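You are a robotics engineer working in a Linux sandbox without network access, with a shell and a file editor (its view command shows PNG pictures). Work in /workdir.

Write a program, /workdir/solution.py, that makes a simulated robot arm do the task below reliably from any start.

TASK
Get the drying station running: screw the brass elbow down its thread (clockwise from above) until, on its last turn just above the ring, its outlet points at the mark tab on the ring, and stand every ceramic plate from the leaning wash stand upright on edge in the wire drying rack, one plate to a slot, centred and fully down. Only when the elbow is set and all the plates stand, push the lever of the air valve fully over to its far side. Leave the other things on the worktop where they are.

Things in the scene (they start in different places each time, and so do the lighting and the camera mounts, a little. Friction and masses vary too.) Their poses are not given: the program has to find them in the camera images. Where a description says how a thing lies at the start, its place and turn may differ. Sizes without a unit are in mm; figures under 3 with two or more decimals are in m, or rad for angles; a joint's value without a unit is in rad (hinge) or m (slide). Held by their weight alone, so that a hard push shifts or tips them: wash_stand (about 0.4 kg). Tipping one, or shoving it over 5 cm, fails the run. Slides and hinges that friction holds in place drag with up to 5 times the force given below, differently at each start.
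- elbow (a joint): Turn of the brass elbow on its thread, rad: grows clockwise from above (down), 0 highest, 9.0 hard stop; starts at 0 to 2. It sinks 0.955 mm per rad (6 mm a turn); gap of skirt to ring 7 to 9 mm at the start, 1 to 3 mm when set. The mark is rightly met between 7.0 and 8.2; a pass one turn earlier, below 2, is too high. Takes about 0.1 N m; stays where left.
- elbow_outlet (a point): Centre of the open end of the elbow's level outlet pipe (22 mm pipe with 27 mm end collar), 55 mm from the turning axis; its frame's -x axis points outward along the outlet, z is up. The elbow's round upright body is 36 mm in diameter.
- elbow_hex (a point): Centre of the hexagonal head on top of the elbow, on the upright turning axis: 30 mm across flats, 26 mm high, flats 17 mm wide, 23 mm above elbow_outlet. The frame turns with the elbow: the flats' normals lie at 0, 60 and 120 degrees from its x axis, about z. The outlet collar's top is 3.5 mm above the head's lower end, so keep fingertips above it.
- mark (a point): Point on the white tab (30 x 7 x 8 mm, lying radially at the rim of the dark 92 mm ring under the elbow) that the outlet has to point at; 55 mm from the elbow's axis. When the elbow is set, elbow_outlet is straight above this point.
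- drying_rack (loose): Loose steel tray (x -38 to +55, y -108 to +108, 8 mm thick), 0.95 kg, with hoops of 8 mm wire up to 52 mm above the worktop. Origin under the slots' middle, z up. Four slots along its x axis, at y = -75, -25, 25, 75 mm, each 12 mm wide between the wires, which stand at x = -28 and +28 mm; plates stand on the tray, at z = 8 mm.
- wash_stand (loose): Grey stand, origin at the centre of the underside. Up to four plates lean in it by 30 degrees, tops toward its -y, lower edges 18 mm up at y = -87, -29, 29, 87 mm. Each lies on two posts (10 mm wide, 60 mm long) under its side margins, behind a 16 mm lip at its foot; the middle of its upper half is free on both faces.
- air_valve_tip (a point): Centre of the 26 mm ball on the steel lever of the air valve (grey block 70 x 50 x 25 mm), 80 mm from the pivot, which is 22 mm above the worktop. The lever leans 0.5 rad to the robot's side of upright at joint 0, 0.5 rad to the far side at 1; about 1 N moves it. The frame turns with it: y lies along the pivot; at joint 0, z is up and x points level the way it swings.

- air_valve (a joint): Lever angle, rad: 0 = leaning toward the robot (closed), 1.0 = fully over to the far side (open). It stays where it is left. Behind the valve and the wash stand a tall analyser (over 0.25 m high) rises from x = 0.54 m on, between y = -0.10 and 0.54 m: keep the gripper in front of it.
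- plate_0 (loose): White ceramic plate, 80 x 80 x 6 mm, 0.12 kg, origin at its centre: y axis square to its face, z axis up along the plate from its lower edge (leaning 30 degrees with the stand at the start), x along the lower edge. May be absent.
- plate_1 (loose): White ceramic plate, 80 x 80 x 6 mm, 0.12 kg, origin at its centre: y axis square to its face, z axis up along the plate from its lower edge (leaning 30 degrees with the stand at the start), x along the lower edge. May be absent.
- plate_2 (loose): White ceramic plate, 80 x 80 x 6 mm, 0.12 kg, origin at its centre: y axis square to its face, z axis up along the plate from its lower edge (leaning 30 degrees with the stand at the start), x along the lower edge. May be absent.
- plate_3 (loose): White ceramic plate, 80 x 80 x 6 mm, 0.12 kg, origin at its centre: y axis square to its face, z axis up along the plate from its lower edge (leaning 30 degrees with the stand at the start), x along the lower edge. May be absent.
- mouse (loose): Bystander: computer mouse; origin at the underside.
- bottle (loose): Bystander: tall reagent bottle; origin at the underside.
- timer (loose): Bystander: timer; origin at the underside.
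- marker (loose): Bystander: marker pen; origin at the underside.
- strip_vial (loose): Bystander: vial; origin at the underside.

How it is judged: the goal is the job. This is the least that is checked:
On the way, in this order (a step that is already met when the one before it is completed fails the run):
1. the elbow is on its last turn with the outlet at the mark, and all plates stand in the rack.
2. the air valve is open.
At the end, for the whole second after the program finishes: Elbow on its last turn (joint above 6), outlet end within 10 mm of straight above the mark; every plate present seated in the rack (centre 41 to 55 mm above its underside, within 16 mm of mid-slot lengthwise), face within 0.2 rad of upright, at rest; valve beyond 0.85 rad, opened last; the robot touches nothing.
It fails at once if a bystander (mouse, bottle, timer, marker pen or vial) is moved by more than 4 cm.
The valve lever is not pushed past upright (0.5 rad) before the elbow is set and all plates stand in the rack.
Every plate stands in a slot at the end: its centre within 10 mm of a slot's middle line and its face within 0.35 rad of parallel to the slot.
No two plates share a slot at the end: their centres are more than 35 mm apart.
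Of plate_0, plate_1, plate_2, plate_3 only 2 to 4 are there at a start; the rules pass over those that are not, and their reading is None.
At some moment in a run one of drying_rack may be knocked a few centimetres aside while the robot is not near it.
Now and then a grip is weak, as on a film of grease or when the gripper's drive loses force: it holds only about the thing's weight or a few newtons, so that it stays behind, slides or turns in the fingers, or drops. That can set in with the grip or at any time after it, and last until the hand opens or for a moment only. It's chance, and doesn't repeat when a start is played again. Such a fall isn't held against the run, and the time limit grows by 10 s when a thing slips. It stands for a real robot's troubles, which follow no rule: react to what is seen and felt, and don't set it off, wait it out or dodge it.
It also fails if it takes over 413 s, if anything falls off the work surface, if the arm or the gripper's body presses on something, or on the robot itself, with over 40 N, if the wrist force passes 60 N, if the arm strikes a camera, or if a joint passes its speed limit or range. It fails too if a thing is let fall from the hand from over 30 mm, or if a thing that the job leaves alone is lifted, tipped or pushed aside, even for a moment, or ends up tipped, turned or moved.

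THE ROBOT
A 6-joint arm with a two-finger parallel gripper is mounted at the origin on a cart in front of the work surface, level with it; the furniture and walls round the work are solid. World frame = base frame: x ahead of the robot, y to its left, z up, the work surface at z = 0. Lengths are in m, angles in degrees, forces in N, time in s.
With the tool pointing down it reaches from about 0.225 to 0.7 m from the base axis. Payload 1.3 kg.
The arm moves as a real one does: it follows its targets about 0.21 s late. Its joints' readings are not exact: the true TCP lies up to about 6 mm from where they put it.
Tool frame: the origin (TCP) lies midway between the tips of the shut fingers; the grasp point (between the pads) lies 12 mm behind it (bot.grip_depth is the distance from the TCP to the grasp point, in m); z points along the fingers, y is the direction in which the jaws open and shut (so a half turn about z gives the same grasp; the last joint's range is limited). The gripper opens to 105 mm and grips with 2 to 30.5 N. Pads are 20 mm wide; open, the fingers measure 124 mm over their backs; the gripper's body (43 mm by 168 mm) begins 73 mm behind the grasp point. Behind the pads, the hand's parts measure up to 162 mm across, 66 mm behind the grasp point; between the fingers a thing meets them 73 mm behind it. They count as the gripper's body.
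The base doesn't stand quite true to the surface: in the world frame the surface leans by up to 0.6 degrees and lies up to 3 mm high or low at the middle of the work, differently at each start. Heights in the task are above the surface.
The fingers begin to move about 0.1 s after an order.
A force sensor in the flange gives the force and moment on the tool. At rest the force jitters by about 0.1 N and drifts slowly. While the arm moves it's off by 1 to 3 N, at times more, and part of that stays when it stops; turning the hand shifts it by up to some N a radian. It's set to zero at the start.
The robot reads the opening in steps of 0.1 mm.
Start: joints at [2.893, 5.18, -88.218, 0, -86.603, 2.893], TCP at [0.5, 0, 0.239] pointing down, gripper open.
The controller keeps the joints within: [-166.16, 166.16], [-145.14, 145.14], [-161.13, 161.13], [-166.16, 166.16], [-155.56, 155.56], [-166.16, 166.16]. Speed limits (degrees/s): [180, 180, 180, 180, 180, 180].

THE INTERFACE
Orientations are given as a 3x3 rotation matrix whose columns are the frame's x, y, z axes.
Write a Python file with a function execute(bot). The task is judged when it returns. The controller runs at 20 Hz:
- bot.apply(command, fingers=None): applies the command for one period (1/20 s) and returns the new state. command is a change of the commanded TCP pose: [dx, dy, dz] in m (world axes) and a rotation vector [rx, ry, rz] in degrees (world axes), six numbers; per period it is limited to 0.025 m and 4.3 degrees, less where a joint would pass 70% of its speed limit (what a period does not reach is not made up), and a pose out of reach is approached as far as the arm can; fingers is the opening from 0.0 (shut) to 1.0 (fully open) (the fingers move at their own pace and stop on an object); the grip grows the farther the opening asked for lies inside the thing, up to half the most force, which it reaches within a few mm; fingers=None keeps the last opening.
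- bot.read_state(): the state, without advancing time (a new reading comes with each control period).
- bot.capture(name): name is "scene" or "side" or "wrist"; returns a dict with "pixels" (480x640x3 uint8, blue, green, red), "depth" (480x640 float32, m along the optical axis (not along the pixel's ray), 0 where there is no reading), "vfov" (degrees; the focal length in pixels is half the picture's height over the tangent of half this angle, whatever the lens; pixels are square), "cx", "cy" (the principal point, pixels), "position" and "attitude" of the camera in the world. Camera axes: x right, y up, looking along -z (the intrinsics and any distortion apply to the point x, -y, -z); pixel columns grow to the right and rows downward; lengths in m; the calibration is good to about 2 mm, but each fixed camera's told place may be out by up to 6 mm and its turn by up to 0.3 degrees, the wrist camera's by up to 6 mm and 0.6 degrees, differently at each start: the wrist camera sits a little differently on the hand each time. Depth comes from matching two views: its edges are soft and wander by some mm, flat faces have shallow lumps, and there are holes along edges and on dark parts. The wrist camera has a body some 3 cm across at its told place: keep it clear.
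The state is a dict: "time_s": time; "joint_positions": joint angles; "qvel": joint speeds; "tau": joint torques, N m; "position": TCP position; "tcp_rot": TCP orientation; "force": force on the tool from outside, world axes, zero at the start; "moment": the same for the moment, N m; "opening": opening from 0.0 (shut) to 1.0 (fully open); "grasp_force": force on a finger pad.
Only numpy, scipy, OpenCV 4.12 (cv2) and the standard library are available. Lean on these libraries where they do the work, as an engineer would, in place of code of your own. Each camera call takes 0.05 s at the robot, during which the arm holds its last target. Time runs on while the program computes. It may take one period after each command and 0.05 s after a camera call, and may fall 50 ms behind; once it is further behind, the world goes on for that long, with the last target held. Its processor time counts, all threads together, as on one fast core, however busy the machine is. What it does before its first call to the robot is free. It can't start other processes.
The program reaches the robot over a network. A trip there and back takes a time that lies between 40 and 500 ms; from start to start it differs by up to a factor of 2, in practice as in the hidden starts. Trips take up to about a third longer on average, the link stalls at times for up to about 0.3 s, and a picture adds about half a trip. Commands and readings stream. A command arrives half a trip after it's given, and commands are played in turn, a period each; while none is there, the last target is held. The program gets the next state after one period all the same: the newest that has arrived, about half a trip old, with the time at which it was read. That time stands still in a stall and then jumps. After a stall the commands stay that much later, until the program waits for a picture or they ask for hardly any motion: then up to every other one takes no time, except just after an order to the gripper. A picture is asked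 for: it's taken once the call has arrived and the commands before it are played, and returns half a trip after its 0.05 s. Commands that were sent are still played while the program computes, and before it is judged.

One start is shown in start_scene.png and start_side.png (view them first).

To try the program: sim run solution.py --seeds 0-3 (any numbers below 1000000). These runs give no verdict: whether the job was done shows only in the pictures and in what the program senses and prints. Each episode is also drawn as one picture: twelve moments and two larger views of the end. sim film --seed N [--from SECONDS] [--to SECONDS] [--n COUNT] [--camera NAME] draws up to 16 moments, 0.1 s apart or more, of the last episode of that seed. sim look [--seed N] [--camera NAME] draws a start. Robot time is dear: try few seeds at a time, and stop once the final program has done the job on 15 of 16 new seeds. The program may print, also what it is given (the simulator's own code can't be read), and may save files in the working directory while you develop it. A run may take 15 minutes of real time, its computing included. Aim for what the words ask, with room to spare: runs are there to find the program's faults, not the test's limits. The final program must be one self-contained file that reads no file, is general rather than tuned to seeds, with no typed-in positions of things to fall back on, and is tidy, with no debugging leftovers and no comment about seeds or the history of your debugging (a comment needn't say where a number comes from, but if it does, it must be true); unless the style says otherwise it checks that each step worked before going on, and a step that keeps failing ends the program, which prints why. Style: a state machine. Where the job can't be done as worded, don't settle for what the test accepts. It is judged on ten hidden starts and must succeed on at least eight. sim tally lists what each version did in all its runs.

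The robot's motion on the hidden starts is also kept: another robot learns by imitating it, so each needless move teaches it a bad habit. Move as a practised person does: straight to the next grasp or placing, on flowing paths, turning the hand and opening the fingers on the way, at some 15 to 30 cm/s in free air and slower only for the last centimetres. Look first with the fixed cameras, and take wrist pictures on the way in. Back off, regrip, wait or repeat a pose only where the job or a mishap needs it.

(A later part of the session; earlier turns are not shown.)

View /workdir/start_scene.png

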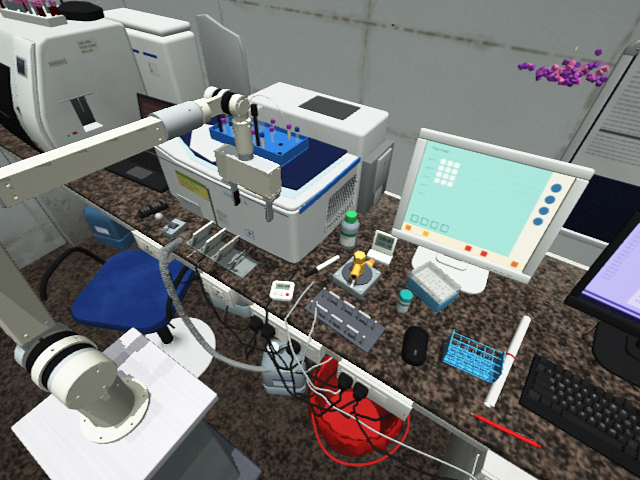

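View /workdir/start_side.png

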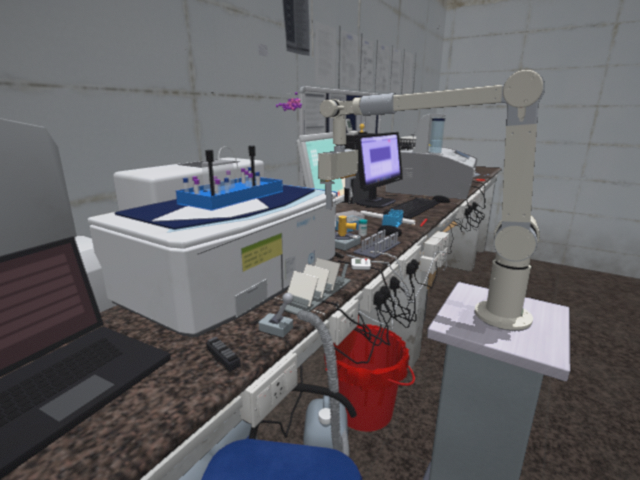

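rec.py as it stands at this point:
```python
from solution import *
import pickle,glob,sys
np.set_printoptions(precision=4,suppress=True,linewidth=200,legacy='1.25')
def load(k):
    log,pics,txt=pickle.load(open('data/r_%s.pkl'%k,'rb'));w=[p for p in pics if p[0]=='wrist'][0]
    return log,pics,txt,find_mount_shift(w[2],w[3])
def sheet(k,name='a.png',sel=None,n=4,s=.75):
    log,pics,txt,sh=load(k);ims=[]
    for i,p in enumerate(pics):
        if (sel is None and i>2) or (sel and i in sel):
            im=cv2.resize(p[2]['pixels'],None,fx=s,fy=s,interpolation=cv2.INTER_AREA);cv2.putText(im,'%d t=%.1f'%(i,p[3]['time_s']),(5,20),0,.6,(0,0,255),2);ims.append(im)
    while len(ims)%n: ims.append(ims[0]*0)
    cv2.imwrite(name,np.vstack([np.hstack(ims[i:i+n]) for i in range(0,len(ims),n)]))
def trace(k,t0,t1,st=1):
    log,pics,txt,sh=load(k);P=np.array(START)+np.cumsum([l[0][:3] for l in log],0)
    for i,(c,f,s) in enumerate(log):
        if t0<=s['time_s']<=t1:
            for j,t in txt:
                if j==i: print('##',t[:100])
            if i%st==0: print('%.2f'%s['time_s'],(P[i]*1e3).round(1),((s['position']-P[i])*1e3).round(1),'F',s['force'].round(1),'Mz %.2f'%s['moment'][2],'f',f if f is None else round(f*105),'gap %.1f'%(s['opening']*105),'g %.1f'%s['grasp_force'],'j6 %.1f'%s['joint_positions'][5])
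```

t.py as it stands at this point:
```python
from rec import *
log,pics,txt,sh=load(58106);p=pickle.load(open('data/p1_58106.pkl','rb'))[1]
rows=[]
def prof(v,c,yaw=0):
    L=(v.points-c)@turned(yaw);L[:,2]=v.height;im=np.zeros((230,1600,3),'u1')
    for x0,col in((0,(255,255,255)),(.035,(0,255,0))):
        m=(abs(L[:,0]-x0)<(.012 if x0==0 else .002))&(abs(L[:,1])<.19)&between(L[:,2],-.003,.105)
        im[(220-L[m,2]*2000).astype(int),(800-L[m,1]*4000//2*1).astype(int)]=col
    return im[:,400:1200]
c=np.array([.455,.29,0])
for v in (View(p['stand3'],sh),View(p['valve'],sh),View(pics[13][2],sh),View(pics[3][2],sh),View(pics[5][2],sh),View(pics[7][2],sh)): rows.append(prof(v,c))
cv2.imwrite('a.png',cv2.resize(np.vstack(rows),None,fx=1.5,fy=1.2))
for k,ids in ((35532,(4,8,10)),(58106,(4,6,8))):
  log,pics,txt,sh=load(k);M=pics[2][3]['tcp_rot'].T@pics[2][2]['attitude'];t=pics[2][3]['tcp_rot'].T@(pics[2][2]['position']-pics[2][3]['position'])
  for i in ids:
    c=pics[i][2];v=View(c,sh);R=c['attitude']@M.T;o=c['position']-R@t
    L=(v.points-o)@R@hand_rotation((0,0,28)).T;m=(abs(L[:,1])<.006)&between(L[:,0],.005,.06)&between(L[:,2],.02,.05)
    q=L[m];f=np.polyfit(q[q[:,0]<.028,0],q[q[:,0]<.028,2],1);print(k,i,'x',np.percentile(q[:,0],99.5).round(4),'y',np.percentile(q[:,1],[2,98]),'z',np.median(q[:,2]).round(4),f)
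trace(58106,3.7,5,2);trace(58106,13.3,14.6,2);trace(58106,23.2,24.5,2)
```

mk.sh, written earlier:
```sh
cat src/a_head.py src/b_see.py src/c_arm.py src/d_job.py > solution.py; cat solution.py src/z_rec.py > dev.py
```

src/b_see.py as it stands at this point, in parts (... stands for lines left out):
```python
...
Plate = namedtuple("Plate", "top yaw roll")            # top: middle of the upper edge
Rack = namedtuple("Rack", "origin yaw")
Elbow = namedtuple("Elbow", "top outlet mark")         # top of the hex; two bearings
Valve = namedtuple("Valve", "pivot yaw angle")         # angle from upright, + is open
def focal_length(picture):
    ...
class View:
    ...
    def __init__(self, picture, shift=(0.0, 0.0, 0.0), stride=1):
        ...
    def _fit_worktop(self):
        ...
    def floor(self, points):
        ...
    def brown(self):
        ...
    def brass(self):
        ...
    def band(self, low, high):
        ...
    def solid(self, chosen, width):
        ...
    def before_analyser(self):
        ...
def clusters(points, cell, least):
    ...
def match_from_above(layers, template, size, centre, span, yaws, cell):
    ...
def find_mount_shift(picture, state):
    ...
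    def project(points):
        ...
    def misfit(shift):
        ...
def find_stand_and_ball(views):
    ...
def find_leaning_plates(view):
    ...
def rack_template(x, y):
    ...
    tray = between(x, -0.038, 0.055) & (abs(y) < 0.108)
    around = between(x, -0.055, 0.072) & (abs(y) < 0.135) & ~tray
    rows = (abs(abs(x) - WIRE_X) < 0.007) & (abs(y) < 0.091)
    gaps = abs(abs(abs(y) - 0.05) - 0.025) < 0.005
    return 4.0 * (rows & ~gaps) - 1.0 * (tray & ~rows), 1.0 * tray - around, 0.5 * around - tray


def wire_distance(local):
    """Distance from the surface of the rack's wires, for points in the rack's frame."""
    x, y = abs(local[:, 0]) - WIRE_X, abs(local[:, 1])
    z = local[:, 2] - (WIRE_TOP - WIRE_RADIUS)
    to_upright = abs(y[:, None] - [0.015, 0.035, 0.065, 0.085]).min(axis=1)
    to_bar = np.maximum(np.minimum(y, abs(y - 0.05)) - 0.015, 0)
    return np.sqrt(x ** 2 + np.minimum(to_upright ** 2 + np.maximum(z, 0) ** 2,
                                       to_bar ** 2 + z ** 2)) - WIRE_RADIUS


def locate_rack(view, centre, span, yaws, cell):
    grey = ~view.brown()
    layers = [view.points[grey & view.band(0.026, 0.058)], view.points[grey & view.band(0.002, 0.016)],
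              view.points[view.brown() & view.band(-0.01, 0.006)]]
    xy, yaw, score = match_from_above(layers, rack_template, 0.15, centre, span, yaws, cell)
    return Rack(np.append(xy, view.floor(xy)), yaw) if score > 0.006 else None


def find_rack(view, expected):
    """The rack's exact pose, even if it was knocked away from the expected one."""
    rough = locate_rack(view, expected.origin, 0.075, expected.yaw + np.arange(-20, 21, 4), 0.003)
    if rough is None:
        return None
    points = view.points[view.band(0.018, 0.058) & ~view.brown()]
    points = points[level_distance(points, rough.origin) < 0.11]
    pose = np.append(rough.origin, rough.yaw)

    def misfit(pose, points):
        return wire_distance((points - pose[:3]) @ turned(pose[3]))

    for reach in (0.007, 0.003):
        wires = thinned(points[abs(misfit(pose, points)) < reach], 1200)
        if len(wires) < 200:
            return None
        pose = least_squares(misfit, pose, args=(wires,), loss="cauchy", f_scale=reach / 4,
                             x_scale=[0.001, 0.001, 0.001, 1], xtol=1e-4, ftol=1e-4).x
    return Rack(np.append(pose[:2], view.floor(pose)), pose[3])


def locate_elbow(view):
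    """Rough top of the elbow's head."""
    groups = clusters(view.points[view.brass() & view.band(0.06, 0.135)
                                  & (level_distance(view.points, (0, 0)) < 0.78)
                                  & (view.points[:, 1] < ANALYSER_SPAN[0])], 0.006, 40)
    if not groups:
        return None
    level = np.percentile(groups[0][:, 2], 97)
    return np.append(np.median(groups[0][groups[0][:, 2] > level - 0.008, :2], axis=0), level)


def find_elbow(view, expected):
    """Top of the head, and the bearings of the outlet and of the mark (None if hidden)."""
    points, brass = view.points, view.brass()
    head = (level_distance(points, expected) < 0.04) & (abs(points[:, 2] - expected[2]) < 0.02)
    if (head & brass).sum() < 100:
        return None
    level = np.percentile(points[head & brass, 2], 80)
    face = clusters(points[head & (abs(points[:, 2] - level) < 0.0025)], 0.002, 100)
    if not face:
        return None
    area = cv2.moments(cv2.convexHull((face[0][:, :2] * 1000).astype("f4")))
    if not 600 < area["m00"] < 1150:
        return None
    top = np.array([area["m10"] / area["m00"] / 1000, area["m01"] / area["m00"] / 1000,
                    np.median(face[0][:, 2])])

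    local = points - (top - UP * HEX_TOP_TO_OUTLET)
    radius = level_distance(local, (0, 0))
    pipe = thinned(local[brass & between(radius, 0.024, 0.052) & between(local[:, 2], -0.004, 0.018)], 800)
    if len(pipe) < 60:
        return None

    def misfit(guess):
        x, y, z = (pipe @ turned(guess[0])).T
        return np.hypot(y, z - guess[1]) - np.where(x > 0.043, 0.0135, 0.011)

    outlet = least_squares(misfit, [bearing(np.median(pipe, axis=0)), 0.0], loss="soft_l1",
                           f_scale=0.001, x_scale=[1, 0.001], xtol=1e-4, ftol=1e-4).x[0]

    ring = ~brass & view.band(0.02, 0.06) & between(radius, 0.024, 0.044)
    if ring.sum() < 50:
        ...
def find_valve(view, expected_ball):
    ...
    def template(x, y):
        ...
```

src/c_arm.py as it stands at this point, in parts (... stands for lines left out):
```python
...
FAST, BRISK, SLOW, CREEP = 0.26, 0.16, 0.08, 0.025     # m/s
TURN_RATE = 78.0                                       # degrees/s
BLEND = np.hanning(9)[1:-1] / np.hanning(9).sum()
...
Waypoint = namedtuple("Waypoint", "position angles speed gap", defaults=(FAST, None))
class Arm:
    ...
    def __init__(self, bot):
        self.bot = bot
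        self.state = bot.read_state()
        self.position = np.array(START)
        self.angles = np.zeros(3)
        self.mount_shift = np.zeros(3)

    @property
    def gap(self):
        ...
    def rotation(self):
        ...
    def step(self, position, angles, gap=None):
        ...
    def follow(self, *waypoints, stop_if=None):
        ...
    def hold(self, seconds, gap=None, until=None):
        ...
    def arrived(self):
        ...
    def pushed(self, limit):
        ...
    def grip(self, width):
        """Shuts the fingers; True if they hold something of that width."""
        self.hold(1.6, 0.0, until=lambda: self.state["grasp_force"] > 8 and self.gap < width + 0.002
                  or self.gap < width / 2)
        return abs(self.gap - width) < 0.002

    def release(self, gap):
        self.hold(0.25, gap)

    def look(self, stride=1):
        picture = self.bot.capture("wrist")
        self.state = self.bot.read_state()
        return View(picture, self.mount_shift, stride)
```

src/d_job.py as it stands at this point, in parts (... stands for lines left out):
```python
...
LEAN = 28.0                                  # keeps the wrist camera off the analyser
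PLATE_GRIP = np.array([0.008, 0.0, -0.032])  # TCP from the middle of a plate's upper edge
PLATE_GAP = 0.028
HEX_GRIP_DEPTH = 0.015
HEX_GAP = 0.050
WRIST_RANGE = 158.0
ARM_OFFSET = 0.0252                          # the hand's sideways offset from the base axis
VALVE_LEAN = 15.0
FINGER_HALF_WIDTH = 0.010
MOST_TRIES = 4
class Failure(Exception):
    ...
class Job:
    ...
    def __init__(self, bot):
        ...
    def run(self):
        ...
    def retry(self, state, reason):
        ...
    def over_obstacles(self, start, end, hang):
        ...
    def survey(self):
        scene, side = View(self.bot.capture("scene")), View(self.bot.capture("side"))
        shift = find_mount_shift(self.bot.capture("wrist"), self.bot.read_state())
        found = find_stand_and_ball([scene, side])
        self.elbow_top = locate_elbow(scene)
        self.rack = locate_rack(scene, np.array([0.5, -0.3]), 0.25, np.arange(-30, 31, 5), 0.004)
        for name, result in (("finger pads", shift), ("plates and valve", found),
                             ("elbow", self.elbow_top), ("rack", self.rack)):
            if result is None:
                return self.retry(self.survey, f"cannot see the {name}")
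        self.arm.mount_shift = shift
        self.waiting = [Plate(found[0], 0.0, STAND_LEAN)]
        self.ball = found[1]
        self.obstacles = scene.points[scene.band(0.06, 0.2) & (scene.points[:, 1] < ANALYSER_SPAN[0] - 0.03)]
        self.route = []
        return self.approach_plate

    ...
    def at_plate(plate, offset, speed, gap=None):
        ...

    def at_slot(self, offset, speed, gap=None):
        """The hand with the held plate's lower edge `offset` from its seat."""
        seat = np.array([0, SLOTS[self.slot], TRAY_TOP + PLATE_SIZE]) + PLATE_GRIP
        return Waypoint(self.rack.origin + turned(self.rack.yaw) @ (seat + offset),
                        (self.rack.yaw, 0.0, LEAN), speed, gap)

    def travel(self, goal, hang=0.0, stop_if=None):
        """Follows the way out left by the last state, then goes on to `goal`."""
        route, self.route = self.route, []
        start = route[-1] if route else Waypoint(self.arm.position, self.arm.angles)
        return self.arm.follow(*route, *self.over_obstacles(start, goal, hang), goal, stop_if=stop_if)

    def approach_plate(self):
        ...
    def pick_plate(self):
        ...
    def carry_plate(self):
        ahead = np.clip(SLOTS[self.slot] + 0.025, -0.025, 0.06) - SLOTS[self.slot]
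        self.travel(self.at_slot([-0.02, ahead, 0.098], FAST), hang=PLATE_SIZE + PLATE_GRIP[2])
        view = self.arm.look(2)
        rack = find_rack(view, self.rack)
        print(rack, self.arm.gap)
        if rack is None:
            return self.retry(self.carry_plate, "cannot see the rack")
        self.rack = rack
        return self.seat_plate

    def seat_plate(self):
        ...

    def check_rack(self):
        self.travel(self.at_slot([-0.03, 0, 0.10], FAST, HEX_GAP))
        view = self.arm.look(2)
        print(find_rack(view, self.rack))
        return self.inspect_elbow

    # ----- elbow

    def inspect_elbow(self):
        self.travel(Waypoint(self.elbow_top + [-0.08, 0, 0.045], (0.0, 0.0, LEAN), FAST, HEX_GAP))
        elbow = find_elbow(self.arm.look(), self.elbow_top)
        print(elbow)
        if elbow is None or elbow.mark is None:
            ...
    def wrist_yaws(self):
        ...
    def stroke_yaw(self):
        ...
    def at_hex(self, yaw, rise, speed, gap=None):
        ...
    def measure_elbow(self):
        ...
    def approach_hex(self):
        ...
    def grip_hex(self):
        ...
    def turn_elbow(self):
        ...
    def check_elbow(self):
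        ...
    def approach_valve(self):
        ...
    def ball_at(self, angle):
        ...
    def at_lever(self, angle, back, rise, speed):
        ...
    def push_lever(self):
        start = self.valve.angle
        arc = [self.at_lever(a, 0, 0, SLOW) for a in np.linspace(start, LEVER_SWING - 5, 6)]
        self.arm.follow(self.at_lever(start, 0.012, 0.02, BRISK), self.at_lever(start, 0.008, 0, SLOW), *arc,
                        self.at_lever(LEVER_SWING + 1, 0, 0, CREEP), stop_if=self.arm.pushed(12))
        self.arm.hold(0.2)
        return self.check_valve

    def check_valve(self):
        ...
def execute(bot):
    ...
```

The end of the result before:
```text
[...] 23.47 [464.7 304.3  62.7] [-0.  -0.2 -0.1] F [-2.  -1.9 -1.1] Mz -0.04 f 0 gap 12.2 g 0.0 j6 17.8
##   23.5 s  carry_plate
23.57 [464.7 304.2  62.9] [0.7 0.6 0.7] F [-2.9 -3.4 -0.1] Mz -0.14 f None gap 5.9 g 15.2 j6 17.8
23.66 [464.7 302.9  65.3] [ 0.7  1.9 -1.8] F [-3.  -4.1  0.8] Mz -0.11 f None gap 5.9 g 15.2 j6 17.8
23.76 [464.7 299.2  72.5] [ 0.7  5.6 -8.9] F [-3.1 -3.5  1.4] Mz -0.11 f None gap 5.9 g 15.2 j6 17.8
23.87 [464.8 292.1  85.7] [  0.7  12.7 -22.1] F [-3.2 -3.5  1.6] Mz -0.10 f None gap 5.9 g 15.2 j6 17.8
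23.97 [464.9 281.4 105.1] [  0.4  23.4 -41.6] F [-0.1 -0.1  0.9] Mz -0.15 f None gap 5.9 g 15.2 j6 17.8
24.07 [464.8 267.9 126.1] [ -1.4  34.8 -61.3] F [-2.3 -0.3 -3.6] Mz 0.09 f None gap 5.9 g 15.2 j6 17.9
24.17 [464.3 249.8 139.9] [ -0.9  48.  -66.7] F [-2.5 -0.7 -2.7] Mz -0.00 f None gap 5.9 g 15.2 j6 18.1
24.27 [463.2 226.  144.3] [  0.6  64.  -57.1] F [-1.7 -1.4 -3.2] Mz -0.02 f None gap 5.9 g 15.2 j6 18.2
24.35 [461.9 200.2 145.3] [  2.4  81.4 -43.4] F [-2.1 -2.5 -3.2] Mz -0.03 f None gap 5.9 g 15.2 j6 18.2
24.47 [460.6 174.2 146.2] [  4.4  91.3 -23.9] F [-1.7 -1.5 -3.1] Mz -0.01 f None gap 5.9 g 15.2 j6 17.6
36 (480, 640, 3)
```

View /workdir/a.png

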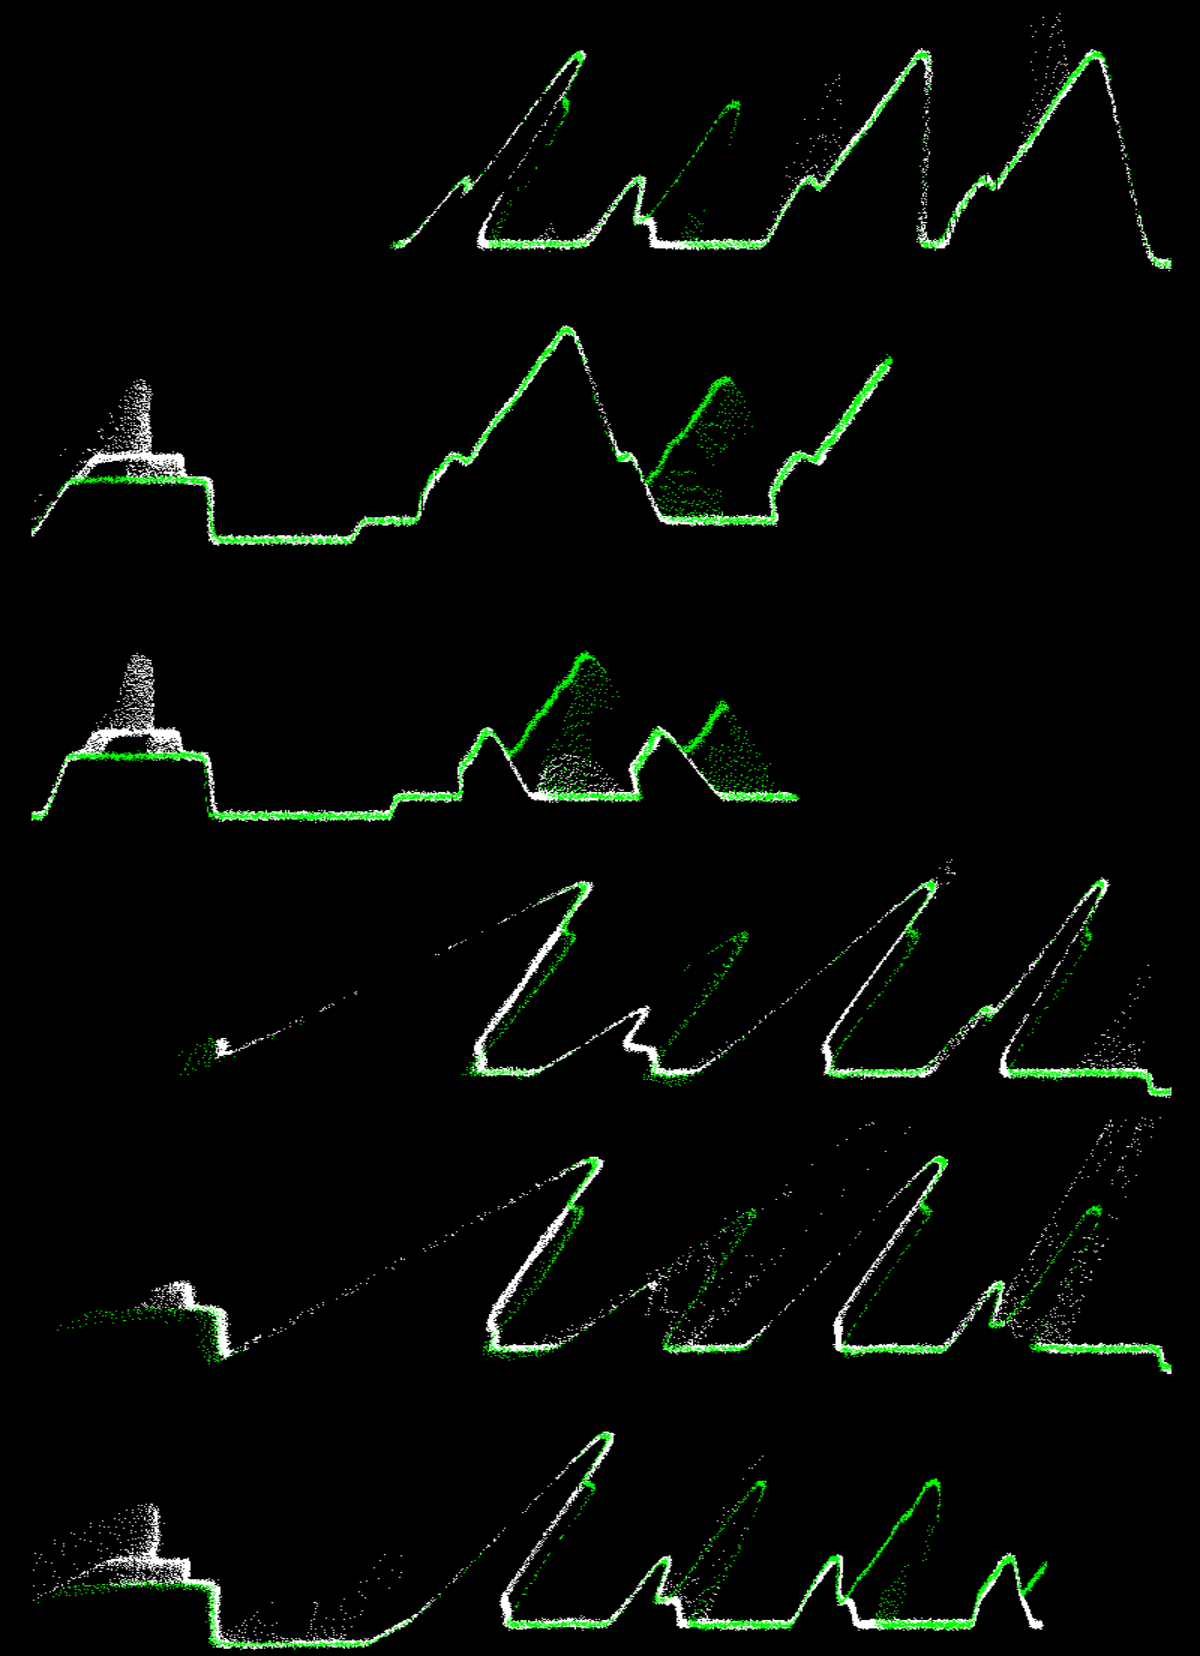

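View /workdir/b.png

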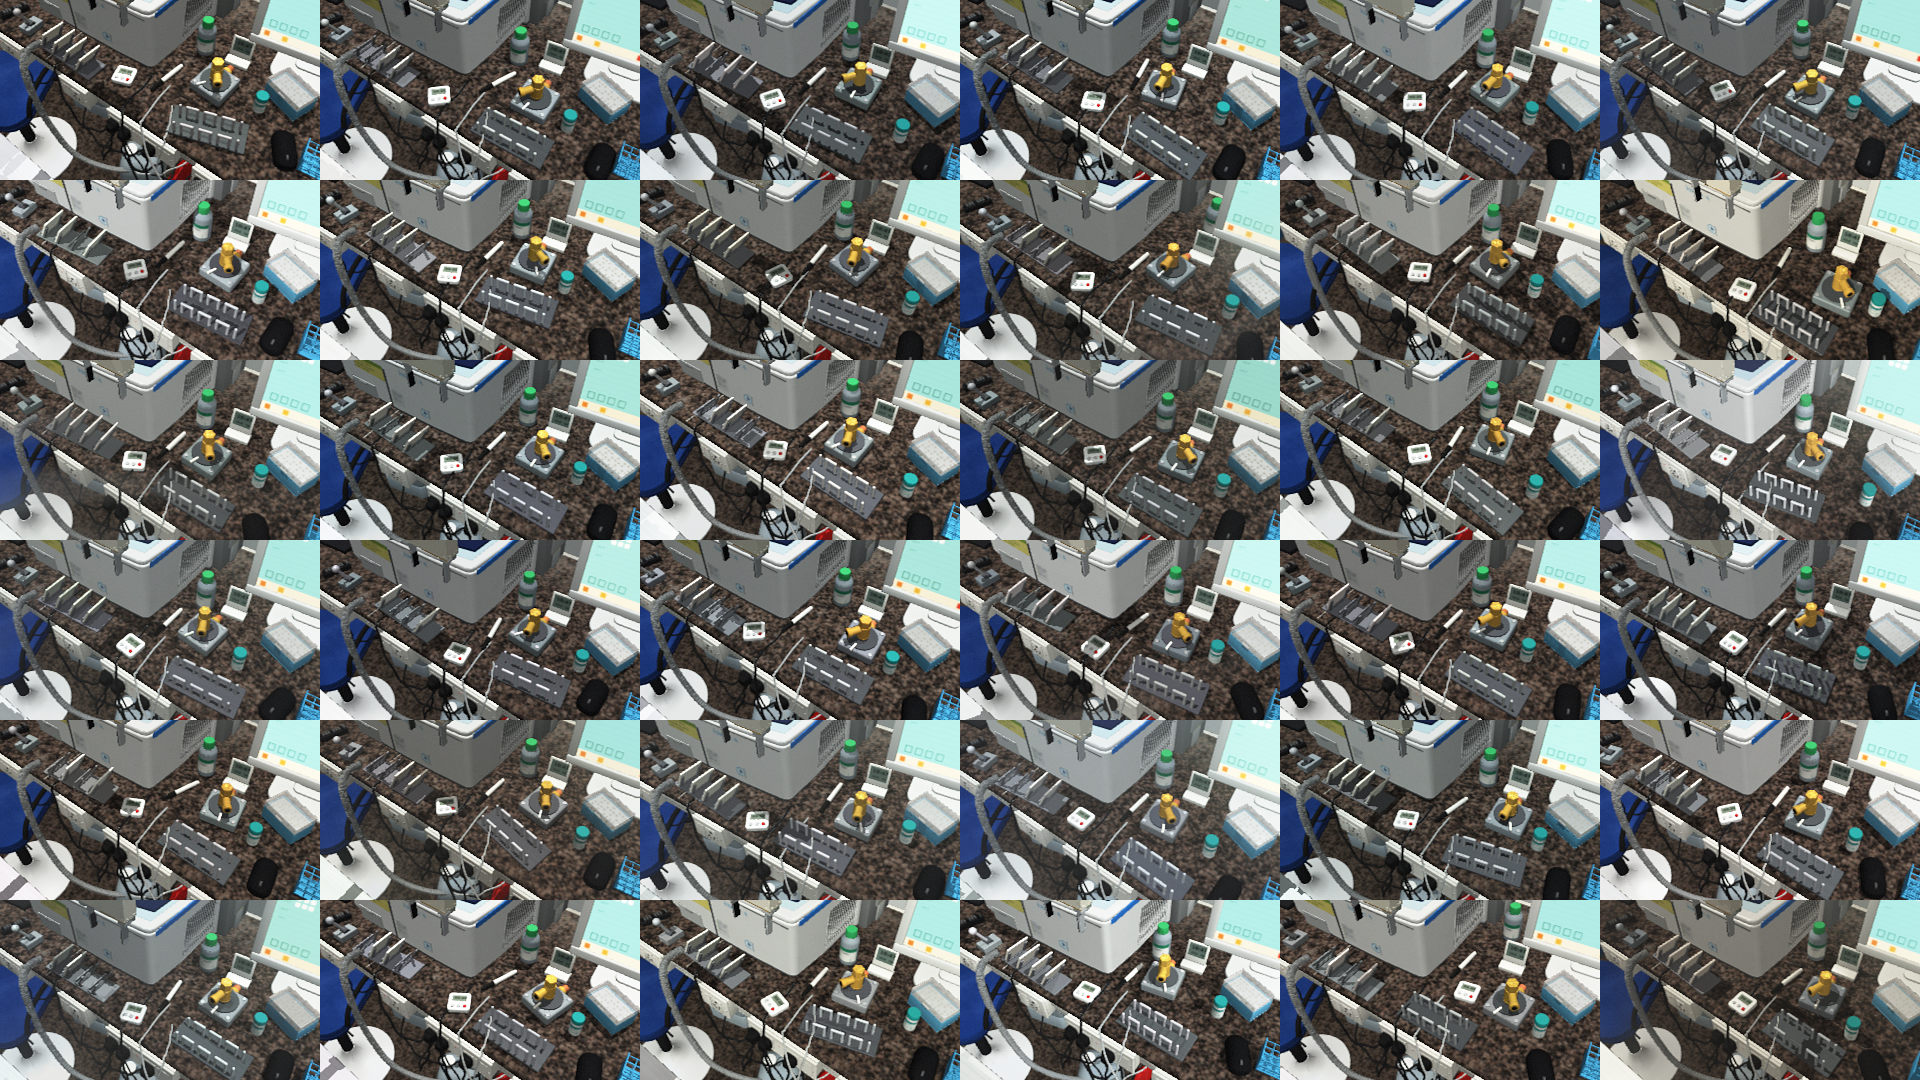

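```bash
cd /workdir; python3 - <<'E'
s=open('src/b_see.py').read()
a=s.index("def wire_distance");b=s.index("def locate_rack")
s=s[:a]+s[b:]
a=s.index("def find_rack");b=s.index("def locate_elbow")
s=s[:a]+'''def find_rack(view, expected):
    """The rack, even if knocked aside, and whether an open slot pinned it down exactly."""
    rack = locate_rack(view, expected.origin, 0.075, expected.yaw + np.arange(-20, 21, 4), 0.003)
    if rack is None:
        return None, False
    origin, yaw = rack
    tops = view.points[view.band(WIRE_TOP - 0.006, WIRE_TOP + 0.004)]
    for reach in (0.010, 0.006):
        x, y, _ = ((tops - origin) @ turned(yaw)).T
        off = x - np.sign(x) * WIRE_X
        wire = (abs(off) < reach) & (abs(y) < 0.092)
        if wire.sum() < 100:
            return None, False
        slope, shift = np.polyfit(y[wire], off[wire], 1)
        origin, yaw = origin + heading(yaw) * shift, yaw - np.degrees(slope)

    x, y, _ = ((view.points[view.band(0.038, WIRE_TOP + 0.004)] - origin) @ turned(yaw)).T
    shifts = []
    for row in (-WIRE_X, WIRE_X):
        along = np.sort(y[(abs(x - row) < WIRE_RADIUS) & (abs(y) < 0.1)])
        for k in np.flatnonzero(between(np.diff(along), 0.009, 0.016)):
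            shifts += [s for s in along[k:k + 2].mean() - SLOTS if abs(s) < 0.008]
    if shifts:
        origin = origin + heading(yaw + 90) * np.median(shifts)
    return Rack(np.append(origin[:2], view.floor(origin)), yaw), bool(shifts)


def find_held_edge(view, position, frame):
    """Middle of a held plate's upper edge in `frame` about the TCP, and the edge's slope."""
    local = (view.points - position) @ frame
    x, y, z = local[(abs(local[:, 1]) < 0.002) & between(local[:, 0], 0.006, 0.07)
                    & between(local[:, 2], -0.03, 0.06)].T
    if len(x) < 40:
        return None
    line = np.array([0.0, np.median(z)])
    for reach in (0.008, 0.003, 0.0015, 0.0015):
        on = abs(np.polyval(line, x) - z) < reach
        if on.sum() < 20:
            return None
        line = np.polyfit(x[on], z[on], 1)
    end = np.percentile(x[on], 99.5)
    slope = np.arctan(line[0])
    return (np.array([end, 0, np.polyval(line, end)])
            - PLATE_SIZE / 2 * np.array([np.cos(slope), 0, np.sin(slope)])), np.degrees(slope)


def find_racked_plate(view, rack, slot):
    """Middle of the upper edge of the plate in a slot, relative to where it belongs."""
    local = (view.points - rack.origin) @ turned(rack.yaw) - [0, SLOTS[slot], TRAY_TOP + PLATE_SIZE]
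    upper = local[(abs(local[:, 0]) < 0.075) & (abs(local[:, 1]) < 0.016) & between(local[:, 2], -0.02, 0.045)]
    if len(upper) < 60:
        return None
    level = np.percentile(upper[:, 2], 90)
    edge = upper[upper[:, 2] > level - 0.004]
    return np.array([np.percentile(edge[:, 0], 99) - PLATE_SIZE / 2, middle(edge[:, 1], 5), level])


'''+s[b:]
open('src/b_see.py','w').write(s)

s=open('src/c_arm.py').read()
s=s.replace('''        self.mount_shift = np.zeros(3)
''','''        self.mount_shift = np.zeros(3)
        self.mount = None
''')
s=s.replace('''    def look(self, stride=1):
        picture = self.bot.capture("wrist")
        self.state = self.bot.read_state()
        return View(picture, self.mount_shift, stride)
''','''    def weak(self):
        return self.state["grasp_force"] < FIRM_GRIP

    def calibrate(self):
        """Finds the wrist camera's place on the resting hand; False if the pads don't show."""
        picture, state = self.bot.capture("wrist"), self.bot.read_state()
        self.mount_shift = find_mount_shift(picture, state)
        if self.mount_shift is None:
            return False
        lens = picture["position"] + picture["attitude"] @ self.mount_shift
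        self.mount = (picture["attitude"].T @ (state["position"] - lens), picture["attitude"].T @ state["tcp_rot"])
        return True

    def look(self, stride=1):
        picture = self.bot.capture("wrist")
        self.state = self.bot.read_state()
        return View(picture, self.mount_shift, stride)

    def pose_in(self, view):
        """The TCP's position and rotation when a wrist picture was taken."""
        return view.origin + view.attitude @ self.mount[0], view.attitude @ self.mount[1]
''')
s=s.replace('''        self.hold(1.6, 0.0, until=lambda: self.state["grasp_force"] > 8 and self.gap < width + 0.002
                  or self.gap < width / 2)
        return abs(self.gap - width) < 0.002
''','''        self.hold(1.4, 0.0, until=lambda: not self.weak() and self.gap < width + 0.001 or self.gap < width / 2)
        return abs(self.gap - width) < 0.002
''')
s=s.replace("< 0.0015\n","< 0.004\n")
s=s.replace("BLEND =","FIRM_GRIP = 9.0                                        # N\nBLEND =")
open('src/c_arm.py','w').write(s)

s=open('src/d_job.py').read()
s=s.replace('''        shift = find_mount_shift(self.bot.capture("wrist"), self.bot.read_state())
''','''        self.arm.calibrate()
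''').replace('("finger pads", shift)','("finger pads", self.arm.mount)').replace("        self.arm.mount_shift = shift\n","")
s=s.replace('''+ PLATE_GRIP
        return Waypoint(self.rack.origin + turned(self.rack.yaw) @ (seat + offset),
                        (self.rack.yaw, 0.0, LEAN), speed, gap)''','''+ self.hold
        return Waypoint(self.rack.origin + turned(self.rack.yaw) @ (seat + offset),
                        (self.rack.yaw, 0.0, self.lean), speed, gap)''')
a=s.index("    def travel");b=s.index("    # ----- elbow")
s=s[:a]+'''    def travel(self, *goals, hang=0.0, stop_if=None):
        """Follows the way out left by the last state, then goes on through `goals`."""
        route, self.route = self.route, []
        start = route[-1] if route else Waypoint(self.arm.position, self.arm.angles)
        return self.arm.follow(*route, *self.over_obstacles(start, goals[0], hang), *goals, stop_if=stop_if)

    def approach_plate(self):
        plate = self.waiting[0]
        self.travel(self.at_plate(plate, [-0.03, 0.004, 0.075], FAST, 0.044),
                    self.at_plate(plate, [-0.022, 0.004, 0.04], BRISK))
        found = find_leaning_plates(self.arm.look())
        print([(p.top, round(p.yaw, 1), round(l, 3)) for p, l in found])
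        if not found:
            return self.retry(self.approach_plate, "cannot see a plate in the wash stand")
        self.waiting = [plate for plate, _ in found]
        if found[0][1] < PLATE_SIZE - 0.006:
            return self.retry(self.approach_plate, "the plate is partly hidden")
        return self.reach_plate

    def reach_plate(self):
        plate = self.waiting[0]
        if not self.arm.follow(self.at_plate(plate, [-0.004, 0, 0.008], BRISK, PLATE_GAP),
                               self.at_plate(plate, PLATE_GRIP, SLOW), stop_if=self.arm.pushed(10)):
            return self.retry(self.approach_plate, "the fingers met something at the plate")
        self.arm.hold(0.1)
        return self.grip_plate

    def grip_plate(self):
        if not self.arm.grip(PLATE_THICKNESS):
            self.arm.release(PLATE_GAP)
            return self.retry(self.approach_plate, "missed the plate")
        if self.arm.weak():
            self.arm.release(PLATE_GAP)
            self.arm.hold(1.0, until=lambda: self.arm.gap > 2 * PLATE_THICKNESS)
            return self.retry(self.grip_plate, "weak grip on the plate")
        plate = self.waiting[0]
        self.route = [self.at_plate(plate, PLATE_GRIP + [0, 0.001, 0.022], SLOW * 1.3),
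                      self.at_plate(plate, PLATE_GRIP + [0, 0.014, 0.098], FAST)]
        free = [k for k in range(len(SLOTS)) if k not in self.racked]
        self.slot = free[-min(len(self.waiting), len(free))]
        self.hold, self.lean = PLATE_GRIP, LEAN
        return self.carry_plate

    def carry_plate(self):
        way_out = self.route
        was_weak = self.arm.weak()
        if not self.travel(self.at_slot([-0.02, 0.02, 0.098], FAST), hang=PLATE_SIZE + PLATE_GRIP[2],
                           stop_if=lambda: self.arm.gap < 0.003 or self.arm.weak() and not was_weak):
            print("SLIP", self.arm.position, self.arm.state["position"], self.arm.gap, self.arm.state["grasp_force"])
            if way_out and self.arm.position[1] > way_out[-1].position[1] - 0.06:
                back = [w._replace(speed=BRISK) for w in way_out[::-1] if w.position[2] < self.arm.position[2] + 0.003]
                self.arm.follow(*back, self.at_plate(self.waiting[0], PLATE_GRIP, SLOW))
                self.arm.hold(0.8, until=self.arm.arrived)
                self.arm.release(PLATE_GAP)
                return self.retry(self.approach_plate, "the plate slipped in the wash stand")
            if self.arm.gap < 0.003:
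                return self.find_lost_plate
            return self.retry(self.carry_plate, "weak grip on the way")
        view = self.arm.look(2)
        if self.arm.gap < 0.003:
            return self.find_lost_plate
        rack, exact = find_rack(view, self.rack)
        position, rotation = self.arm.pose_in(view)
        edge = find_held_edge(view, position, rotation @ hand_rotation((0, 0, LEAN)).T)
        print(rack, exact, edge, [find_racked_plate(view, rack, k) for k in self.racked] if rack else None)
        self.rack = rack or self.rack
        if not exact or edge is None:
            return self.retry(self.carry_plate, "cannot see the slot and the held plate")
        top, slope = edge
        slope = slope if abs(slope) > 3 else 0.0
        self.hold, self.lean = turned(0, 0, -slope) @ -top, LEAN - slope
        return self.seat_plate

    def find_lost_plate(self):
        self.arm.hold(1.0)
        self.arm.look(); self.bot.capture("scene")
        raise Failure("lost the plate")

    def seat_plate(self):
        seated = self.arm.follow(self.at_slot([0, 0, 0.082], BRISK), self.at_slot([0, 0, 0.005], SLOW),
                                 self.at_slot([0, 0, 0], CREEP), stop_if=self.arm.pushed(10))
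        self.arm.hold(0.8, until=self.arm.arrived)
        print(seated, self.arm.state["force"], self.arm.state["position"] - self.arm.position)
        self.arm.release(PLATE_GAP)
        self.racked.append(self.slot)
        self.waiting.pop(0)
        self.route = [self.at_slot([-0.012, 0, 0.04], BRISK), self.at_slot([-0.02, 0, 0.07], FAST)]
        return self.approach_plate if self.waiting else self.check_rack

    def check_rack(self):
        self.travel(self.at_slot([-0.02, -0.03, 0.10], FAST, HEX_GAP))
        view = self.arm.look(2)
        rack, exact = find_rack(view, self.rack)
        print(rack, exact, [find_racked_plate(view, rack, k) for k in self.racked] if rack else None)
        return self.inspect_elbow

'''+s[b:]
s=s.replace("LEVER_SWING + 1,","LEVER_SWING + 0.5,")
open('src/d_job.py','w').write(s)
E
sh mk.sh; cat > t.py <<'E'
from rec import *
for k,ids in ((35532,(4,6,8,10)),(58106,(4,6,8,9))):
    log,pics,txt,sh=load(k);r0=locate_rack(View(pics[0][2]),np.array([.5,-.3]),.25,np.arange(-30,31,5),.004)
    for i in ids:
        v=View(pics[i][2],sh,2);r,e=find_rack(v,r0);print(k,i,r,e,[find_racked_plate(v,r,j) for j in range(4)])
E
python3 t.py; sim run dev.py --seeds 2-7 > run.log; grep -v "^ *[0-9.]* s  " run.log
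```

```text
35532 4 Rack(origin=array([ 0.4834, -0.3011,  0.0035]), yaw=-7.290757356378515) True [None, None, None, None]
35532 6 Rack(origin=array([ 0.4836, -0.3007,  0.0035]), yaw=-7.282181033922099) True [array([-0.0014, -0.0012,  0.0001]), None, None, None]
35532 8 Rack(origin=array([ 0.4845, -0.3019,  0.0038]), yaw=-6.964242649877507) True [array([ 0.0002,  0.002 , -0.0073]), None, None, None]
35532 10 Rack(origin=array([ 0.4843, -0.3047,  0.0039]), yaw=-6.9366640877407875) True [array([ 0.0004,  0.0045, -0.0146]), None, array([-0.0035,  0.0026,  0.0003]), None]
58106 4 Rack(origin=array([ 0.4516, -0.2639,  0.0041]), yaw=-0.6259391966615246) True [None, None, array([-0.0068, -0.0032,  0.0421]), None]
58106 6 Rack(origin=array([ 0.4521, -0.2641,  0.0045]), yaw=-0.6336961551555452) True [None, array([-0.0025,  0.    ,  0.0002]), None, array([-0.007 , -0.0013,  0.0404])]
58106 8 Rack(origin=array([ 0.4522, -0.2669,  0.0046]), yaw=-0.9482048479791092) True [None, array([-0.0021,  0.003 ,  0.0004]), array([-0.0021,  0.003 , -0.    ]), None]
58106 9 Rack(origin=array([ 0.4525, -0.2683,  0.0046]), yaw=-0.6831520979340894) True [None, array([-0.0017,  0.0024,  0.0002]), array([-0.0022,  0.002 ,  0.0002]), array([-0.0029,  0.0004, -0.0005])]
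seed 2: ran (45.83 s, 0.65 s of it while the program computed)
  peaks (forces smoothed over 0.04 s; joint_speed as a share of its limit): {'wrist_N': 12.81, 'joint_speed': 0.45}
  printed:
    [(array([0.4749, 0.1484, 0.0892]), -0.8, 0.081), (array([0.4766, 0.2051, 0.0889]), 2.4, 0.081)]
    Rack(origin=array([ 0.4708, -0.2768,  0.0008]), yaw=-4.954931438989444) True (array([-0.0089,  0.    ,  0.0315]), -0.24581797820567353) []
    True [-0.2047 -0.5573 -0.9112] [-0.0001  0.0001  0.0034]
    [(array([0.4765, 0.2041, 0.0894]), -1.1, 0.082)]
    Rack(origin=array([ 0.471 , -0.2767,  0.0014]), yaw=-5.125041588726472) True (array([-0.0092,  0.    ,  0.0318]), -0.0893398145511621) [array([-0.0019, -0.0009, -0.    ])]
    True [-0.645   0.2337  0.0843] [-0.0001  0.0001  0.0037]
    Rack(origin=array([ 0.4709, -0.277 ,  0.0006]), yaw=-4.991094729145461) True [array([-0.0402, -0.0023,  0.0133]), array([-0.0021,  0.0022,  0.0003])]
    Elbow(top=array([ 0.6249, -0.2807,  0.1178]), outlet=-144.82112952984468, mark=140.04665276376346)
    Elbow(top=array([ 0.6264, -0.2814,  0.1187]), outlet=-145.9147900365189, mark=139.58090645845053)
    Elbow(top=array([ 0.6261, -0.2805,  0.1116]), outlet=140.9028097730739, mark=None)
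    0.8561570093104365
    Valve(pivot=array([0.4739, 0.39  , 0.0285]), yaw=7, angle=-27.583089338172684)
    Valve(pivot=array([0.472 , 0.3907, 0.028 ]), yaw=8, angle=27.95438648947176)
    done: plates racked, elbow set, valve open
    key 29338
seed 3: ran (42.45 s, 0.41 s of it while the program computed)
  peaks (forces smoothed over 0.04 s; joint_speed as a share of its limit): {'wrist_N': 9.36, 'joint_speed': 0.47}
  printed:
    [(array([0.4636, 0.0224, 0.0841]), -0.7, 0.08), (array([0.4806, 0.0797, 0.0838]), 1.4, 0.05), (array([0.4651, 0.1385, 0.0835]), 0.1, 0.079)]
    Rack(origin=array([ 0.4703, -0.3145, -0.0022]), yaw=-3.128306045179779) True (array([-0.0089,  0.    ,  0.0315]), 0.6917051050524272) []
    True [ 0.1264 -0.0159 -1.8187] [-0.      0.      0.0024]
    [(array([0.4646, 0.0786, 0.0845]), -1.2, 0.082)]
    Rack(origin=array([ 0.4743, -0.2647, -0.0017]), yaw=-3.116120876934127) True (array([-0.0087,  0.    ,  0.0316]), 0.7509069584049723) [None]
    True [-0.0473 -0.0531 -1.3078] [-0.      0.0002  0.0035]
    Rack(origin=array([ 0.4719, -0.3145, -0.0015]), yaw=-2.8570757787437895) True [array([-0.0024,  0.0007, -0.0003]), array([-0.0424, -0.0001,  0.0431])]
    Elbow(top=array([ 0.6403, -0.2624,  0.1158]), outlet=176.23825992517428, mark=161.6927336031459)
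    Elbow(top=array([ 0.6419, -0.2634,  0.1171]), outlet=176.67854933121416, mark=161.45153924248692)
    Elbow(top=array([ 0.6417, -0.2634,  0.111 ]), outlet=162.37630544752253, mark=162.51012973722922)
    0.6835718443766154
    Valve(pivot=array([0.4753, 0.3798, 0.0237]), yaw=5, angle=-28.55660147303079)
    Valve(pivot=array([0.4745, 0.3796, 0.0232]), yaw=5, angle=27.839022586965733)
    done: plates racked, elbow set, valve open
    key 32421
seed 4: ran (45.98 s, 0.69 s of it while the program computed)
  peaks (forces smoothed over 0.04 s; joint_speed as a share of its limit): {'wrist_N': 10.34, 'joint_speed': 0.49}
  printed:
    [(array([0.4701, 0.0995, 0.0916]), 3.5, 0.081), (array([0.4805, 0.1577, 0.0908]), 6.8, 0.056), (array([0.4627, 0.2155, 0.0901]), 3.6, 0.081)]
    Rack(origin=array([ 0.4867, -0.3341,  0.0063]), yaw=5.218046008453595) True (array([-0.0089,  0.    ,  0.032 ]), -0.7444133794034203) []
    True [ 0.4847 -0.1546 -2.1096] [-0.0001  0.0001  0.0037]
    [(array([0.4679, 0.1555, 0.0914]), 3.6, 0.081)]
    Rack(origin=array([ 0.4879, -0.3342,  0.0073]), yaw=5.0999439817415) True (array([-0.0094,  0.    ,  0.0322]), -0.8873789375250474) [array([-0.0008,  0.0005,  0.0001])]
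    True [-0.5105  0.0475 -2.3967] [-0.      0.0001  0.003 ]
    Rack(origin=array([ 0.4872, -0.3324,  0.0066]), yaw=5.089517181707061) True [array([-0.0019, -0.0011,  0.0004]), array([-0.0021, -0.0014, -0.0003])]
    Elbow(top=array([ 0.6467, -0.2679,  0.1213]), outlet=146.84551469705323, mark=149.09155662729233)
    Elbow(top=array([ 0.6481, -0.2689,  0.1227]), outlet=147.3843430108927, mark=None)
    Elbow(top=array([ 0.6479, -0.2695,  0.1169]), outlet=149.87443260498875, mark=None)
    0.7828759776964205
    Valve(pivot=array([0.455 , 0.4359, 0.0291]), yaw=2, angle=-27.576306044654313)
    Valve(pivot=array([0.4549, 0.4359, 0.0288]), yaw=3, angle=28.565430737394134)
    done: plates racked, elbow set, valve open
    key 51553
seed 5: ran (69.72 s, 0.72 s of it while the program computed)
  peaks (forces smoothed over 0.04 s; joint_speed as a share of its limit): {'wrist_N': 11.12, 'joint_speed': 0.44}
  printed:
    [(array([0.475 , 0.081 , 0.0877]), 1.5, 0.08), (array([0.4904, 0.1397, 0.0875]), 4.8, 0.049), (array([0.4719, 0.1977, 0.0874]), 1.1, 0.08), (array([0.47  , 0.2565, 0.0876]), 1.9, 0.081)]
    Rack(origin=array([ 0.4826, -0.3014, -0.0023]), yaw=7.633667628661592) True (array([-0.0083,  0.    ,  0.032 ]), -0.5296595623108543) []
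    True [-2.7069 -0.1058 -1.705 ] [-0.0001  0.0001  0.003 ]
    [(array([0.474 , 0.1366, 0.0884]), 1.3, 0.081), (array([0.4712, 0.253 , 0.088 ]), 0.9, 0.082)]
    Rack(origin=array([ 0.4828, -0.3024, -0.0016]), yaw=7.861154095201953) True (array([-0.0093,  0.    ,  0.0325]), -0.6035154522781224) [array([-0.0016,  0.0002, -0.0006])]
    True [-2.8567 -0.5848 -2.5895] [-0.0001  0.0001  0.0039]
    [(array([0.4729, 0.1932, 0.0903]), 1.0, 0.081), (array([0.4725, 0.251 , 0.0905]), 0.7, 0.08)]
    Rack(origin=array([ 0.5181, -0.3106, -0.0022]), yaw=7.13467737154939) True (array([-0.0097,  0.    ,  0.0314]), -0.026721202549040906) [array([-0.0064, -0.0058,  0.0002]), array([-0.0079, -0.0003,  0.0048])]
    True [-2.4031 -0.3744 -2.4285] [0.0002 0.0004 0.0032]
    [(array([0.4726, 0.2499, 0.0905]), 1.3, 0.08)]
    SLIP [0.4803 0.2632 0.0683] [0.4809 0.2666 0.0634] 0.005988577955454026 4.992036893963814
              setback: the plate slipped in the wash stand
    [(array([0.4728, 0.2487, 0.0904]), 0.6, 0.081)]
    Rack(origin=array([ 0.519 , -0.3118, -0.001 ]), yaw=7.044670743493507) True (array([-0.009 ,  0.    ,  0.0318]), -0.021652393113709464) [None, array([-0.0069,  0.0075,  0.0004]), array([-0.0003,  0.0005, -0.0002])]
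    True [-2.9965 -1.0058 -2.1808] [-0.0001  0.0001  0.0036]
    Rack(origin=array([ 0.5188, -0.3105, -0.0014]), yaw=7.084892380037157) True [array([-0.0056, -0.0051, -0.0008]), array([-0.0064,  0.0042,  0.0014]), array([-0.0014, -0.0008,  0.0003]), array([-0.0022, -0.0027,  0.0006])]
    Elbow(top=array([ 0.6267, -0.2533,  0.1168]), outlet=-106.1328822820559, mark=150.98792121316413)
    Elbow(top=array([ 0.6285, -0.2541,  0.1181]), outlet=-108.749130096092, mark=151.87665354009013)
    Elbow(top=array([ 0.628 , -0.2529,  0.1107]), outlet=153.37202553629498, mark=None)
    2.384104323130856
    Valve(pivot=array([0.4531, 0.4494, 0.0289]), yaw=-6, angle=-25.04439185258555)
    Valve(pivot=array([0.4523, 0.449 , 0.0287]), yaw=-5, angle=27.74744499025947)
    done: plates racked, elbow set, valve open
    key 42442
seed 6: ran (51.01 s, 0.73 s of it while the program computed)
  peaks (forces smoothed over 0.04 s; joint_speed as a share of its limit): {'wrist_N': 10.06, 'joint_speed': 0.46}
  printed:
    [(array([0.4543, 0.0029, 0.0916]), -5.2, 0.082), (array([0.4668, 0.0587, 0.0906]), -1.0, 0.068), (array([0.4646, 0.1187, 0.0904]), -5.5, 0.081)]
    Rack(origin=array([ 0.4778, -0.2688,  0.0051]), yaw=5.76034120477785) True (array([-0.0083,  0.    ,  0.0324]), -0.502897120431752) []
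    True [ 0.0394  0.1829 -0.2881] [-0.      0.0001  0.0038]
    [(array([0.4602, 0.0585, 0.0915]), -4.9, 0.081), (array([0.4819, 0.1146, 0.0908]), -2.9, 0.049)]
    Rack(origin=array([ 0.4787, -0.24  ,  0.0051]), yaw=5.46888596645057) True (array([-0.0085,  0.    ,  0.0323]), -0.8421097741797081) [array([-0.0016,  0.0084,  0.0001])]
    True [-0.5664  0.5347  0.2857] [0.0002 0.0005 0.0012]
    [(array([0.4664, 0.1141, 0.0922]), -4.3, 0.081)]
    Rack(origin=array([ 0.4798, -0.2406,  0.006 ]), yaw=5.017646920081281) True (array([-0.0089,  0.    ,  0.0318]), -0.7822958420501597) [array([-0.0007,  0.0099, -0.0005]), array([-0.001 ,  0.001 , -0.0002])]
    True [-0.1586  0.0835  0.5075] [-0.0001  0.0001  0.0038]
    Rack(origin=array([ 0.4793, -0.2402,  0.0055]), yaw=5.240135961950705) True [array([-0.0009,  0.0092, -0.0001]), array([-0.0398, -0.0005,  0.0087]), array([-0.002 ,  0.0032,  0.0004])]
    Elbow(top=array([ 0.6238, -0.2411,  0.1208]), outlet=173.26574080601483, mark=165.49525115573522)
    Elbow(top=array([ 0.6251, -0.242 ,  0.1219]), outlet=173.8192169007664, mark=None)
    Elbow(top=array([ 0.6251, -0.242 ,  0.1159]), outlet=167.06213640254217, mark=164.0754742781062)
    1.5668852468069474
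    Valve(pivot=array([0.4741, 0.4167, 0.0304]), yaw=9, angle=-26.337352887440336)
    Valve(pivot=array([0.4728, 0.4162, 0.03  ]), yaw=9, angle=29.420566593878654)
    done: plates racked, elbow set, valve open
    key 58923
seed 7: ran (52.44 s, 0.72 s of it while the program computed)
  peaks (forces smoothed over 0.04 s; joint_speed as a share of its limit): {'wrist_N': 32.46, 'joint_speed': 0.47}
  printed:
    [(array([0.4681, 0.075 , 0.0887]), -2.1, 0.082), (array([0.4718, 0.1319, 0.0884]), 1.3, 0.081), (array([0.4734, 0.1918, 0.0879]), -2.4, 0.081)]
    Rack(origin=array([ 0.4681, -0.3159, -0.0006]), yaw=-11.62810182478812) True (array([-0.0084,  0.    ,  0.0323]), -0.21807814619232246) []
    True [-1.1152 -0.3145  0.0435] [-0.      0.0001  0.0028]
    [(array([0.471 , 0.1306, 0.0893]), -1.7, 0.08), (array([0.4884, 0.1883, 0.0888]), -1.4, 0.052)]
    Rack(origin=array([ 0.427 , -0.3081,  0.0003]), yaw=-11.63869748368414) True (array([-0.0085,  0.    ,  0.0326]), -0.6211723475686762) [array([0.0095, 0.0029, 0.0007])]
    False [-9.3546  3.5339 32.7352] [ 0.0129 -0.0102  0.0228]
    [(array([0.4732, 0.1864, 0.0904]), -1.4, 0.08)]
    Rack(origin=array([ 0.4317, -0.2898,  0.0007]), yaw=-12.045790258331557) False (array([-0.0086,  0.    ,  0.0322]), 0.21855953920849858) [array([ 0.0085, -0.0144,  0.0004]), None]
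              setback: cannot see the slot and the held plate
    Rack(origin=array([ 0.4288, -0.3041,  0.0008]), yaw=-12.53271174530683) True (array([-0.0086,  0.    ,  0.0324]), -0.26748223295788354) [array([ 0.0089, -0.0009,  0.0005]), None]
    False [-5.9733  3.7361 32.9819] [ 0.0165 -0.0087  0.0256]
    Rack(origin=array([ 0.4281, -0.3025,  0.    ]), yaw=-11.809387753604799) True [array([ 0.009 , -0.0022,  0.0007]), array([-0.041 , -0.0054,  0.0434]), array([ 0.019 , -0.0041,  0.0421])]
    Elbow(top=array([ 0.6267, -0.3028,  0.1164]), outlet=144.98726737270027, mark=-176.59104409932905)
    Elbow(top=array([ 0.6274, -0.304 ,  0.1182]), outlet=145.8890329507486, mark=-175.6802357752213)
    Elbow(top=array([ 0.6282, -0.3032,  0.1131]), outlet=-176.0231375850406, mark=None)
    0.5679065142884667
    Valve(pivot=array([0.4692, 0.3829, 0.0283]), yaw=7, angle=-28.36745560580941)
    Valve(pivot=array([0.4677, 0.3827, 0.0283]), yaw=8, angle=28.395888331063237)
    done: plates racked, elbow set, valve open
    key 17814
seed 2 drawn, picture: /workdir/pics/film_27_2.png
seed 3 drawn, picture: /workdir/pics/film_27_3.png
seed 4 drawn, picture: /workdir/pics/film_27_4.png
seed 5 drawn, picture: /workdir/pics/film_27_5.png
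seed 6 drawn, picture: /workdir/pics/film_27_6.png
seed 7 drawn, picture: /workdir/pics/film_27_7.png
6 run
```

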